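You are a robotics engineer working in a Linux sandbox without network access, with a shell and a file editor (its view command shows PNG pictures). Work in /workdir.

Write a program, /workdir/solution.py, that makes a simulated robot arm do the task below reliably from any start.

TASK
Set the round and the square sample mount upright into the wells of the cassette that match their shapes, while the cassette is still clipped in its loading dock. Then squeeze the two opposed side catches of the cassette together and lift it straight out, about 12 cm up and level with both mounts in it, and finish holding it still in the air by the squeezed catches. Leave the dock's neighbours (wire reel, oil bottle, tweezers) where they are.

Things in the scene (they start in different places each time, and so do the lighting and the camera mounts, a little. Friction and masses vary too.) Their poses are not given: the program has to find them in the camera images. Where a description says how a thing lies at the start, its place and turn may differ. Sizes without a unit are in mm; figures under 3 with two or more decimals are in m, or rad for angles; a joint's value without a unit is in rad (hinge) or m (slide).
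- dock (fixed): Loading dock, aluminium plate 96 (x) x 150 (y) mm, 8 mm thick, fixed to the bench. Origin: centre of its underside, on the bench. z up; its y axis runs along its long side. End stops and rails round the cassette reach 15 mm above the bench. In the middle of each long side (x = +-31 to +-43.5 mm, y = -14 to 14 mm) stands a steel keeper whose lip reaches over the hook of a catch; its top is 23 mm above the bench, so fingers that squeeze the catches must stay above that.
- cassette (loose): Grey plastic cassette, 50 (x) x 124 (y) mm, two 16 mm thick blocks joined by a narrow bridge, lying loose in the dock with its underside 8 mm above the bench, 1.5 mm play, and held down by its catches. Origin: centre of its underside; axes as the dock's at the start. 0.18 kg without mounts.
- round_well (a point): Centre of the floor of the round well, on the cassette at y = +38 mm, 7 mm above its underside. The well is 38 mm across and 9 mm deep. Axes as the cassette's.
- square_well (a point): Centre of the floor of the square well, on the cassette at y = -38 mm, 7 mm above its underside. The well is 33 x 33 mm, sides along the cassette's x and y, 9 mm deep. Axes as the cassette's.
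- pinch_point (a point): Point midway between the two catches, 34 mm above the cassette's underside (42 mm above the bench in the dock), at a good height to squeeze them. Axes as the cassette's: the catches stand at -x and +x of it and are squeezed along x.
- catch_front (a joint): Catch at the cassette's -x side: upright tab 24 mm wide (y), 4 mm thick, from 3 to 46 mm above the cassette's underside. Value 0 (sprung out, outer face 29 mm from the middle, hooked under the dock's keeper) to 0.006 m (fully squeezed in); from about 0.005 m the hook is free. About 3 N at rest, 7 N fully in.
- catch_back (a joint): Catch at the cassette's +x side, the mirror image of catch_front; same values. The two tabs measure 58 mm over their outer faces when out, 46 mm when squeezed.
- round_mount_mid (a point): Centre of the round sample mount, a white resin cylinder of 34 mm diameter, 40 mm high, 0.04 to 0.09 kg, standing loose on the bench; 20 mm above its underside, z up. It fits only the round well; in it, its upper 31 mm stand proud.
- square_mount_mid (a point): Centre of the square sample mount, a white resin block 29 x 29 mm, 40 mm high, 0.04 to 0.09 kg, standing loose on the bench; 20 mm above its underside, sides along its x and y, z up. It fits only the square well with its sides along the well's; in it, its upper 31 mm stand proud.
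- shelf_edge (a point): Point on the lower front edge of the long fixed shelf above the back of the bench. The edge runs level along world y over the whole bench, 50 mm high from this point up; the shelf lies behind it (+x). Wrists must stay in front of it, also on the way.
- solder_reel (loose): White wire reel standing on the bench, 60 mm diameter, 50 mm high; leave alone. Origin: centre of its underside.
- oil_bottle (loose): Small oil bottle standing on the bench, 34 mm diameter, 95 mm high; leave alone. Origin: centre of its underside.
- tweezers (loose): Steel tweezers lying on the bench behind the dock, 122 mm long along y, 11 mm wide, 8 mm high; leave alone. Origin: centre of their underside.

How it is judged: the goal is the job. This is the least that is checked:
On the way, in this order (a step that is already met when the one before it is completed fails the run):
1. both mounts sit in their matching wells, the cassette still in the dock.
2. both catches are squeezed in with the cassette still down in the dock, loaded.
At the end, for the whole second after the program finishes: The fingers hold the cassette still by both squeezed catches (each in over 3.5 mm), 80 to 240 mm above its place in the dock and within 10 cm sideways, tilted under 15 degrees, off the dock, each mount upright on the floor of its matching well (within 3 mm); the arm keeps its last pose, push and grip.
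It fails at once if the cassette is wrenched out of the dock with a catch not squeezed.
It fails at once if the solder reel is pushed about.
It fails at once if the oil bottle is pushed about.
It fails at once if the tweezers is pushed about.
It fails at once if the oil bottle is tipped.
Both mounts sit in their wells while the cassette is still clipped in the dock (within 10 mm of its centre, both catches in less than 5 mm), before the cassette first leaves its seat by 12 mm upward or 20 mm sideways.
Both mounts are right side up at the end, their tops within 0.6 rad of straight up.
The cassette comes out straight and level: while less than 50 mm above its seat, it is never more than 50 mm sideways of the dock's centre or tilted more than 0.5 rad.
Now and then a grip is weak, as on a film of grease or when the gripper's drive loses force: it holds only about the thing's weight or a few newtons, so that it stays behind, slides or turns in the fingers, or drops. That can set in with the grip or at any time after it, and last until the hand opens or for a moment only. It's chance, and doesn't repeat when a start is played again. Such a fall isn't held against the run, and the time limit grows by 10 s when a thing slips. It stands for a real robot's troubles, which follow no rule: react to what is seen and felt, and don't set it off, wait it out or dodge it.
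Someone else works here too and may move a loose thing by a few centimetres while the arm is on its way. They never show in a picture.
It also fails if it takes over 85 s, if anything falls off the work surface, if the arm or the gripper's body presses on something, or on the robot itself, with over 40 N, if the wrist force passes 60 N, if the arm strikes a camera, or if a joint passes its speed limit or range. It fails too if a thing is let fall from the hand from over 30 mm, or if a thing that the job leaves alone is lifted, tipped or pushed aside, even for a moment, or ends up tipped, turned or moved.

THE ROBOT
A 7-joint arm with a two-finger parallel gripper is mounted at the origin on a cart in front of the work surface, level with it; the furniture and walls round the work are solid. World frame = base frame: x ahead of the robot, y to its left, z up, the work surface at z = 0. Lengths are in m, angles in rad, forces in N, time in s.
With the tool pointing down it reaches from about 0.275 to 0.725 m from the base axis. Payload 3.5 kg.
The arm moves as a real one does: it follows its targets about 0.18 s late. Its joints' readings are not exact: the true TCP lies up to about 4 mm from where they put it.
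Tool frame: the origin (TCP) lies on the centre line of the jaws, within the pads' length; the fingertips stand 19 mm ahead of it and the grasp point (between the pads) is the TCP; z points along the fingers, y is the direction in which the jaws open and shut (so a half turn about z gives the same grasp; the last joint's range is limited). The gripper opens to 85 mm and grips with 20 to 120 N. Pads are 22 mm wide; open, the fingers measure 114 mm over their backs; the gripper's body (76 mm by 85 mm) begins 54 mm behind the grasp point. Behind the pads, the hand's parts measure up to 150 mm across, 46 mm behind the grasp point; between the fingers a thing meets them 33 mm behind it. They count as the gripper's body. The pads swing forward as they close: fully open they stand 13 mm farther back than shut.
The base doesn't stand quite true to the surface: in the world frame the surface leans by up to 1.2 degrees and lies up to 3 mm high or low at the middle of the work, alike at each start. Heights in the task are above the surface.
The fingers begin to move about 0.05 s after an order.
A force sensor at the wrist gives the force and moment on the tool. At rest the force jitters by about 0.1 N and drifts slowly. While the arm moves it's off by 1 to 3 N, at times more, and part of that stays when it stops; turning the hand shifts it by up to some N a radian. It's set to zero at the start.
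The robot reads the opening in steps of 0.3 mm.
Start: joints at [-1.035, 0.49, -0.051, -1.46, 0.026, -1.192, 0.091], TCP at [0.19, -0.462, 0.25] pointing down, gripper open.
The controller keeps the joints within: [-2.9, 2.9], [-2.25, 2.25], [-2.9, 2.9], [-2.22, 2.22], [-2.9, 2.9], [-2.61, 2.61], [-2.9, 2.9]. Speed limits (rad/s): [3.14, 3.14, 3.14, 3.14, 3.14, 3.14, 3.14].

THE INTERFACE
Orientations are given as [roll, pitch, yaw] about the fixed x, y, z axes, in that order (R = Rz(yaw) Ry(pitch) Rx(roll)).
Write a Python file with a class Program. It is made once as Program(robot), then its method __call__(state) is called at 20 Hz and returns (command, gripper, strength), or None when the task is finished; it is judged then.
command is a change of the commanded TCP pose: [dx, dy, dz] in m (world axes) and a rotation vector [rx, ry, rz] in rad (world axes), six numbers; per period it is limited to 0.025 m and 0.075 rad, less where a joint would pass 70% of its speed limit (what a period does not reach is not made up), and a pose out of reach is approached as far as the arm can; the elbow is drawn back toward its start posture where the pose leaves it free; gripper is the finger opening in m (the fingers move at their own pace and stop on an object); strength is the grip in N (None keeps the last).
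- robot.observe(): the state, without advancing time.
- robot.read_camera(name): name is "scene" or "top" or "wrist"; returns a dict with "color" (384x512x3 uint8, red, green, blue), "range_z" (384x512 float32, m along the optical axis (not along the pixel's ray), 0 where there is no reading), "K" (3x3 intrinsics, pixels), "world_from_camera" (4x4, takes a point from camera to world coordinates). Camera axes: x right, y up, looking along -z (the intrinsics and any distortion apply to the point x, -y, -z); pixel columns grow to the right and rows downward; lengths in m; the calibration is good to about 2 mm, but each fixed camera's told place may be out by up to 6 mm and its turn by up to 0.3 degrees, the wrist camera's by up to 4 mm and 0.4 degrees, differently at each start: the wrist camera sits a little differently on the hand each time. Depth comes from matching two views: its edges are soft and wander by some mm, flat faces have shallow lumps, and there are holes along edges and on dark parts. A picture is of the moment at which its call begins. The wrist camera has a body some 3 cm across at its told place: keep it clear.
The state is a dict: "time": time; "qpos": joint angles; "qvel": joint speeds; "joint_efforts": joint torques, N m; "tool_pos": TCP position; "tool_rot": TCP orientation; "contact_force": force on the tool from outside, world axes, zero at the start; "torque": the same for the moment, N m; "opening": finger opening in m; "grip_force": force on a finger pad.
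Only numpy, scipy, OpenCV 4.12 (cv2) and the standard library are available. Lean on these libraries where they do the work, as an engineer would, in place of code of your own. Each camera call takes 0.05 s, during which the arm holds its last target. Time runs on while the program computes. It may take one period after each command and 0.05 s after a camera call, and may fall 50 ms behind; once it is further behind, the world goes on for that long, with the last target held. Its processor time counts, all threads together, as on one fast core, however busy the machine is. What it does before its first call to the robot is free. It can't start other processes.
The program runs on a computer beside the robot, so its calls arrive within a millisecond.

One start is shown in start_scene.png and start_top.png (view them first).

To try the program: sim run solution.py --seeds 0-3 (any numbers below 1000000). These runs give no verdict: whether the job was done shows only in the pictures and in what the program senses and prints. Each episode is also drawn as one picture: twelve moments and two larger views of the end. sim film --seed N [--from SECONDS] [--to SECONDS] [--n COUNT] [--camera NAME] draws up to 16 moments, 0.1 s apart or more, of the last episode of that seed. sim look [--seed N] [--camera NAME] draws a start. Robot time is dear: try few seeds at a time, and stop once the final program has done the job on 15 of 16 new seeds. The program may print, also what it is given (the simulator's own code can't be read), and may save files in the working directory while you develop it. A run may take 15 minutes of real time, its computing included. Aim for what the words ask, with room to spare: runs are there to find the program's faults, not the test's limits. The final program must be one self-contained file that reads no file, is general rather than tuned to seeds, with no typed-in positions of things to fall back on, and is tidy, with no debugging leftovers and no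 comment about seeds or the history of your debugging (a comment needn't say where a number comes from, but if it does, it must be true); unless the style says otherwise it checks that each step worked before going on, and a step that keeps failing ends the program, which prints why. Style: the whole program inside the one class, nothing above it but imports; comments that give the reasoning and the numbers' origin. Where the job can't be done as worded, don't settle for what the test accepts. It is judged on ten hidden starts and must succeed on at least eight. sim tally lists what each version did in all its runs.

View /workdir/start_scene.png

View /workdir/start_top.png

```bash
cd /workdir; ls -la; sim --help; sim run --help; sim look --help; sim film --help; python3 -c "import numpy, scipy, cv2; print(numpy.__version__, scipy.__version__)"; python3 -c "import matplotlib"; nproc
```

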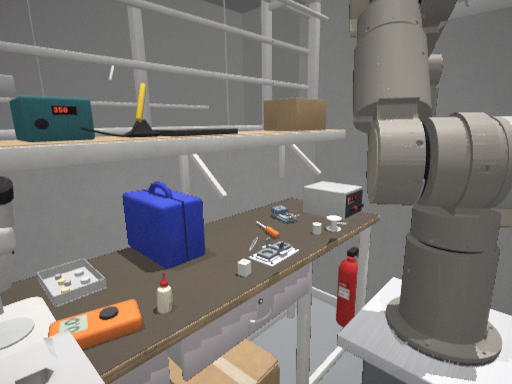

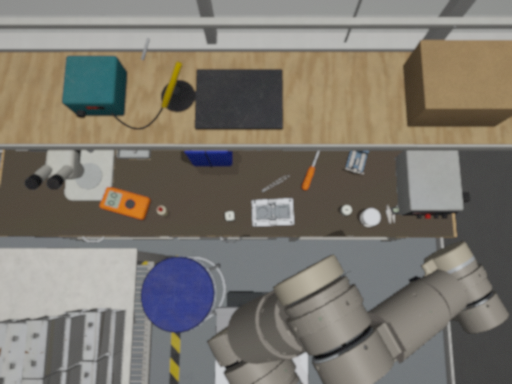

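```text
total 520
drwxr-xr-x  3 agent agent   4096 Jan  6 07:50 .
drwxr-xr-x 23 root  root    4096 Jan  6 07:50 ..
drwxr-xr-x  2 agent agent   4096 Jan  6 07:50 pics
-rw-r--r--  1 agent agent 290616 Jan  1  1970 start_scene.png
-rw-r--r--  1 agent agent 227931 Jan  1  1970 start_top.png
usage: sim [-h] {run,look,film,tally} ...

positional arguments:
  {run,look,film,tally}

options:
  -h, --help            show this help message and exit
usage: sim run [-h] [--seeds SEEDS] [--film] program

positional arguments:
  program

options:
  -h, --help     show this help message and exit
  --seeds SEEDS
  --film
usage: sim look [-h] [--seed SEED] [--camera CAMERA]

options:
  -h, --help       show this help message and exit
  --seed SEED
  --camera CAMERA
usage: sim film [-h] [--seed SEED] [--from START] [--to STOP] [--n N]
                [--camera CAMERA]

options:
  -h, --help       show this help message and exit
  --seed SEED
  --from START
  --to STOP
  --n N
  --camera CAMERA
2.3.5 1.16.1
4
Traceback (most recent call last):
  File "<string>", line 1, in <module>
    import matplotlib
ModuleNotFoundError: No module named 'matplotlib'
```

```bash
cd /workdir; mkdir -p d; cat > p0.py <<'E'
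import numpy as np, pickle, time, os
class Program:
    def __init__(s, robot):
        s.r=robot
    def __call__(s, st):
        np.set_printoptions(precision=4,suppress=True)
        print(st)
        o={n:s.r.read_camera(n) for n in ("scene","top","wrist")}
        for n in o: print(n,o[n].keys(),o[n]['K'],o[n]['world_from_camera'])
        o['st']=st
        pickle.dump(o,open('d/s_%d.pkl'%len(os.listdir('d')),'wb'))
        return None
E
time sim run p0.py --seeds 0-3; ls d pics
```

```text
seed 0: ran (1.45 s)
  peaks (forces smoothed over 0.04 s; joint_speed as a share of its limit): {'wrist_N': 0.24, 'joint_speed': 0.0}
  printed:
    {'time': 0.0, 'qpos': array([-1.0343,  0.4977, -0.0488, -1.4666,  0.0267, -1.1923,  0.0911]), 'qvel': array([ 0.0003,  0.0047,  0.0018, -0.0033,  0.0017,  0.001 ,  0.0001]), 'joint_efforts': array([ -5.3311, -63.7411,  -7.7923,  22.9458,  -2.0314,   0.0121,
             0.0685]), 'tool_pos': array([ 0.19  , -0.4585,  0.2442]), 'tool_rot': array([-3.1415,  0.0145, -1.1785]), 'contact_force': array([0., 0., 0.]), 'torque': array([-0.0039, -0.0026, -0.0059]), 'grip_force': 0.0, 'opening': 0.085272}
    scene dict_keys(['color', 'range_z', 'K', 'world_from_camera']) [[294.286   0.    256.37 ]
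     [  0.    294.286 191.944]
     [  0.      0.      1.   ]] [[-0.7407  0.1269 -0.6598 -0.09  ]
     [-0.6703 -0.2054  0.7131  0.6217]
     [-0.045   0.9704  0.2372  0.4199]
     [ 0.      0.      0.      1.    ]]
    top dict_keys(['color', 'range_z', 'K', 'world_from_camera']) [[415.4709   0.     259.1441]
     [  0.     415.4709 187.2478]
     [  0.       0.       1.    ]] [[ 0.0026  0.9817 -0.1904  0.2962]
     [-0.9999 -0.0003 -0.0154 -0.0189]
     [-0.0152  0.1905  0.9816  1.4987]
     [ 0.      0.      0.      1.    ]]
    wrist dict_keys(['color', 'range_z', 'K', 'world_from_camera']) [[286.4592   0.     261.4606]
     [  0.     286.4592 191.6143]
     [  0.       0.       1.    ]] [[-0.9237  0.3663  0.1118  0.195 ]
     [-0.383  -0.8835 -0.2697 -0.5353]
     [-0.     -0.2919  0.9564  0.3671]
     [ 0.      0.      0.      1.    ]]
seed 1: ran (1.45 s)
  peaks (forces smoothed over 0.04 s; joint_speed as a share of its limit): {'wrist_N': 0.24, 'joint_speed': 0.0}
  printed:
    {'time': 0.0, 'qpos': array([-1.0343,  0.4977, -0.0488, -1.4666,  0.0267, -1.1923,  0.0911]), 'qvel': array([ 0.0004,  0.005 ,  0.0033, -0.0026,  0.0018,  0.0003,  0.0003]), 'joint_efforts': array([ -5.3211, -63.6669,  -7.7566,  23.0342,  -1.9653,   0.0406,
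             0.0673]), 'tool_pos': array([ 0.19  , -0.4585,  0.2442]), 'tool_rot': array([-3.1415,  0.0145, -1.1785]), 'contact_force': array([0., 0., 0.]), 'torque': array([ 0.0059, -0.0134,  0.004 ]), 'grip_force': 0.0, 'opening': 0.085272}
    scene dict_keys(['color', 'range_z', 'K', 'world_from_camera']) [[294.286   0.    256.37 ]
     [  0.    294.286 191.944]
     [  0.      0.      1.   ]] [[-0.716   0.1532 -0.6811 -0.0738]
     [-0.6977 -0.1907  0.6906  0.64  ]
     [-0.0241  0.9696  0.2435  0.423 ]
     [ 0.      0.      0.      1.    ]]
    top dict_keys(['color', 'range_z', 'K', 'world_from_camera']) [[415.4709   0.     259.1441]
     [  0.     415.4709 187.2478]
     [  0.       0.       1.    ]] [[-0.019   0.9859 -0.1663  0.296 ]
     [-0.9997 -0.0211 -0.0106 -0.0295]
     [-0.014   0.166   0.986   1.494 ]
     [ 0.      0.      0.      1.    ]]
    wrist dict_keys(['color', 'range_z', 'K', 'world_from_camera']) [[286.4592   0.     261.4606]
     [  0.     286.4592 191.6143]
     [  0.       0.       1.    ]] [[-0.9237  0.3663  0.1118  0.195 ]
     [-0.383  -0.8835 -0.2697 -0.5353]
     [-0.     -0.2919  0.9564  0.3671]
     [ 0.      0.      0.      1.    ]]
seed 2: ran (1.45 s)
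  peaks (forces smoothed over 0.04 s; joint_speed as a share of its limit): {'wrist_N': 0.24, 'joint_speed': 0.0}
  printed:
    {'time': 0.0, 'qpos': array([-1.0343,  0.4977, -0.0488, -1.4666,  0.0267, -1.1923,  0.0911]), 'qvel': array([ 0.0016,  0.0053,  0.0029, -0.0039,  0.0017, -0.0001,  0.0001]), 'joint_efforts': array([ -5.3324, -63.735 ,  -7.8676,  22.945 ,  -2.011 ,   0.0171,
            -0.0118]), 'tool_pos': array([ 0.19  , -0.4585,  0.2442]), 'tool_rot': array([-3.1415,  0.0145, -1.1785]), 'contact_force': array([0., 0., 0.]), 'torque': array([ 0.0015,  0.0077, -0.0042]), 'grip_force': 0.0, 'opening': 0.085272}
    scene dict_keys(['color', 'range_z', 'K', 'world_from_camera']) [[294.286   0.    256.37 ]
     [  0.    294.286 191.944]
     [  0.      0.      1.   ]] [[-0.7258  0.1598 -0.6691 -0.0947]
     [-0.6877 -0.1923  0.7001  0.6212]
     [-0.0168  0.9682  0.2494  0.4284]
     [ 0.      0.      0.      1.    ]]
    top dict_keys(['color', 'range_z', 'K', 'world_from_camera']) [[415.4709   0.     259.1441]
     [  0.     415.4709 187.2478]
     [  0.       0.       1.    ]] [[-0.0289  0.9821 -0.1859  0.282 ]
     [-0.9993 -0.0331 -0.02   -0.0375]
     [-0.0258  0.1852  0.9824  1.5226]
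     [ 0.      0.      0.      1.    ]]
    wrist dict_keys(['color', 'range_z', 'K', 'world_from_camera']) [[286.4592   0.     261.4606]
     [  0.     286.4592 191.6143]
     [  0.       0.       1.    ]] [[-0.9237  0.3663  0.1118  0.195 ]
     [-0.383  -0.8835 -0.2697 -0.5353]
     [-0.     -0.2919  0.9564  0.3671]
     [ 0.      0.      0.      1.    ]]
seed 3: ran (1.45 s)
  peaks (forces smoothed over 0.04 s; joint_speed as a share of its limit): {'wrist_N': 0.24, 'joint_speed': 0.0}
  printed:
    {'time': 0.0, 'qpos': array([-1.0343,  0.4977, -0.0488, -1.4666,  0.0267, -1.1923,  0.0911]), 'qvel': array([ 0.0012,  0.0055,  0.0023, -0.0037,  0.0013, -0.0008, -0.    ]), 'joint_efforts': array([ -5.2571, -63.7033,  -7.8288,  22.8772,  -2.013 ,   0.0602,
             0.0828]), 'tool_pos': array([ 0.19  , -0.4585,  0.2442]), 'tool_rot': array([-3.1415,  0.0145, -1.1785]), 'contact_force': array([0., 0., 0.]), 'torque': array([-0.0039, -0.0054, -0.0083]), 'grip_force': 0.0, 'opening': 0.085272}
    scene dict_keys(['color', 'range_z', 'K', 'world_from_camera']) [[294.286   0.    256.37 ]
     [  0.    294.286 191.944]
     [  0.      0.      1.   ]] [[-0.7162  0.1679 -0.6774 -0.0852]
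     [-0.6979 -0.1666  0.6966  0.6328]
     [ 0.0041  0.9716  0.2365  0.433 ]
     [ 0.      0.      0.      1.    ]]
    top dict_keys(['color', 'range_z', 'K', 'world_from_camera']) [[415.4709   0.     259.1441]
     [  0.     415.4709 187.2478]
     [  0.       0.       1.    ]] [[-0.0122  0.9848 -0.1733  0.2973]
     [-0.9997 -0.0159 -0.02   -0.0379]
     [-0.0224  0.173   0.9847  1.5176]
     [ 0.      0.      0.      1.    ]]
    wrist dict_keys(['color', 'range_z', 'K', 'world_from_camera']) [[286.4592   0.     261.4606]
     [  0.     286.4592 191.6143]
     [  0.       0.       1.    ]] [[-0.9237  0.3663  0.1118  0.195 ]
     [-0.383  -0.8835 -0.2697 -0.5353]
     [-0.     -0.2919  0.9564  0.3671]
     [ 0.      0.      0.      1.    ]]
4 run
d:
s_0.pkl
s_1.pkl
s_2.pkl
s_3.pkl

pics:

real	0m48.650s
user	0m0.054s
sys	0m0.013s
```

```bash
cd /workdir; cat > u.py <<'E'
import numpy as np, pickle, cv2
np.set_printoptions(precision=4,suppress=True,linewidth=160)
def cloud(c):
    z=c['range_z'];K=c['K'];T=c['world_from_camera']
    v,u=np.mgrid[:z.shape[0],:z.shape[1]]
    P=np.stack([(u-K[0,2])/K[0,0]*z,-(v-K[1,2])/K[1,1]*z,-z],-1)
    return P@T[:3,:3].T+T[:3,3]
def hm(c,lo=-.01,hi=.06):
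    P=cloud(c); im=cv2.applyColorMap(np.clip((P[...,2]-lo)/(hi-lo)*255,0,255).astype(np.uint8),cv2.COLORMAP_JET); im[c['range_z']==0]=0
    return im
E
python3 -c "
from u import *
rows=[]
for i in range(4):
    o=pickle.load(open(f'd/s_{i}.pkl','rb'))
    c=o['top']
    a=c['color'][130:260,120:420,::-1];b=hm(c)[130:260,120:420]
    rows.append(cv2.resize(np.hstack([a,b]),None,fx=3,fy=3,interpolation=cv2.INTER_NEAREST))
    P=cloud(c);print(P[150:245:5,245])
cv2.imwrite('a.png',np.vstack(rows))
rows=[]
for i in range(4):
    o=pickle.load(open(f'd/s_{i}.pkl','rb'))
    rows.append(np.hstack([o['scene']['color'][...,::-1],hm(o['scene']),o['wrist']['color'][...,::-1]]))
cv2.imwrite('b.png',np.vstack(rows))
"; sim tally
```

View /workdir/a.png

View /workdir/b.png

```text
[[ 0.7017  0.0433  0.023 ]
 [ 0.6883  0.0446  0.0011]
 [ 0.6676  0.0444  0.0066]
 [ 0.6477  0.0444  0.0096]
 [ 0.6283  0.0444  0.0111]
 [ 0.6108  0.0449  0.0045]
 [ 0.5932  0.0454 -0.0024]
 [ 0.5745  0.0456 -0.0042]
 [ 0.5559  0.0459 -0.006 ]
 [ 0.5361  0.0456  0.0004]
 [ 0.5166  0.0454  0.0061]
 [ 0.4978  0.0454  0.0079]
 [ 0.4804  0.046  -0.0001]
 [ 0.461   0.0456  0.0084]
 [ 0.4425  0.0456  0.0106]
 [ 0.4246  0.0459  0.0077]
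 [ 0.4081  0.0473 -0.0158]
 [ 0.4219  0.0771 -0.5479]
 [ 0.4071  0.0885 -0.7508]]
[[ 0.6618  0.046   0.2325]
 [ 0.7042  0.0567  0.0194]
 [ 0.6888  0.0573  0.0056]
 [ 0.6694  0.057   0.0071]
 [ 0.6492  0.0566  0.012 ]
 [ 0.6312  0.0566  0.0082]
 [ 0.6129  0.0566  0.0059]
 [ 0.5923  0.0559  0.0152]
 [ 0.5689  0.0544  0.0414]
 [ 0.5522  0.0547  0.033 ]
 [ 0.5361  0.0551  0.0209]
 [ 0.5175  0.0548  0.0234]
 [ 0.5001  0.055   0.0179]
 [ 0.4827  0.055   0.013 ]
 [ 0.4657  0.0553  0.0041]
 [ 0.4482  0.0555 -0.0022]
 [ 0.4294  0.0549  0.0067]
 [ 0.2962 -0.0189  1.4987]
 [ 0.2962 -0.0189  1.4987]]
[[ 0.7118  0.0422  0.014 ]
 [ 0.6926  0.0427  0.0133]
 [ 0.6733  0.0431  0.0129]
 [ 0.6561  0.044   0.0047]
 [ 0.6365  0.0444  0.0059]
 [ 0.6159  0.0445  0.0125]
 [ 0.5977  0.0451  0.0084]
 [ 0.5784  0.0455  0.0101]
 [ 0.5588  0.0457  0.014 ]
 [ 0.5391  0.0457  0.0202]
 [ 0.5189  0.0456  0.0301]
 [ 0.5017  0.0465  0.022 ]
 [ 0.484   0.0472  0.0171]
 [ 0.4677  0.0486 -0.    ]
 [ 0.4489  0.0488  0.0031]
 [ 0.4305  0.0492  0.0035]
 [ 0.4123  0.0497  0.0024]
 [ 0.282  -0.0375  1.5226]
 [ 0.4239  0.0953 -0.772 ]]
[[ 0.6905  0.0366 -0.006 ]
 [ 0.6729  0.0371 -0.0117]
 [ 0.6538  0.0374 -0.0119]
 [ 0.6326  0.0372 -0.0022]
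 [ 0.6146  0.0376 -0.0062]
 [ 0.5944  0.0376  0.0011]
 [ 0.5754  0.0377  0.0028]
 [ 0.5557  0.0377  0.0092]
 [ 0.5374  0.0379  0.0093]
 [ 0.5192  0.0382  0.0086]
 [ 0.501   0.0385  0.0077]
 [ 0.484   0.0391 -0.001 ]
 [ 0.4663  0.0396 -0.0055]
 [ 0.4476  0.0397 -0.0014]
 [ 0.4296  0.0399 -0.0018]
 [ 0.4119  0.0403 -0.006 ]
 [ 0.296  -0.0295  1.494 ]
 [ 0.4157  0.0756 -0.7481]
 [ 0.3907  0.0779 -0.7887]]
version 1, p0.py: 4 runs, on seeds 0-3; peak wrist force 0 N, highest fall 0 mm, largest shift of a thing to be left alone 0 mm
The program as it stands hasn't run.
```

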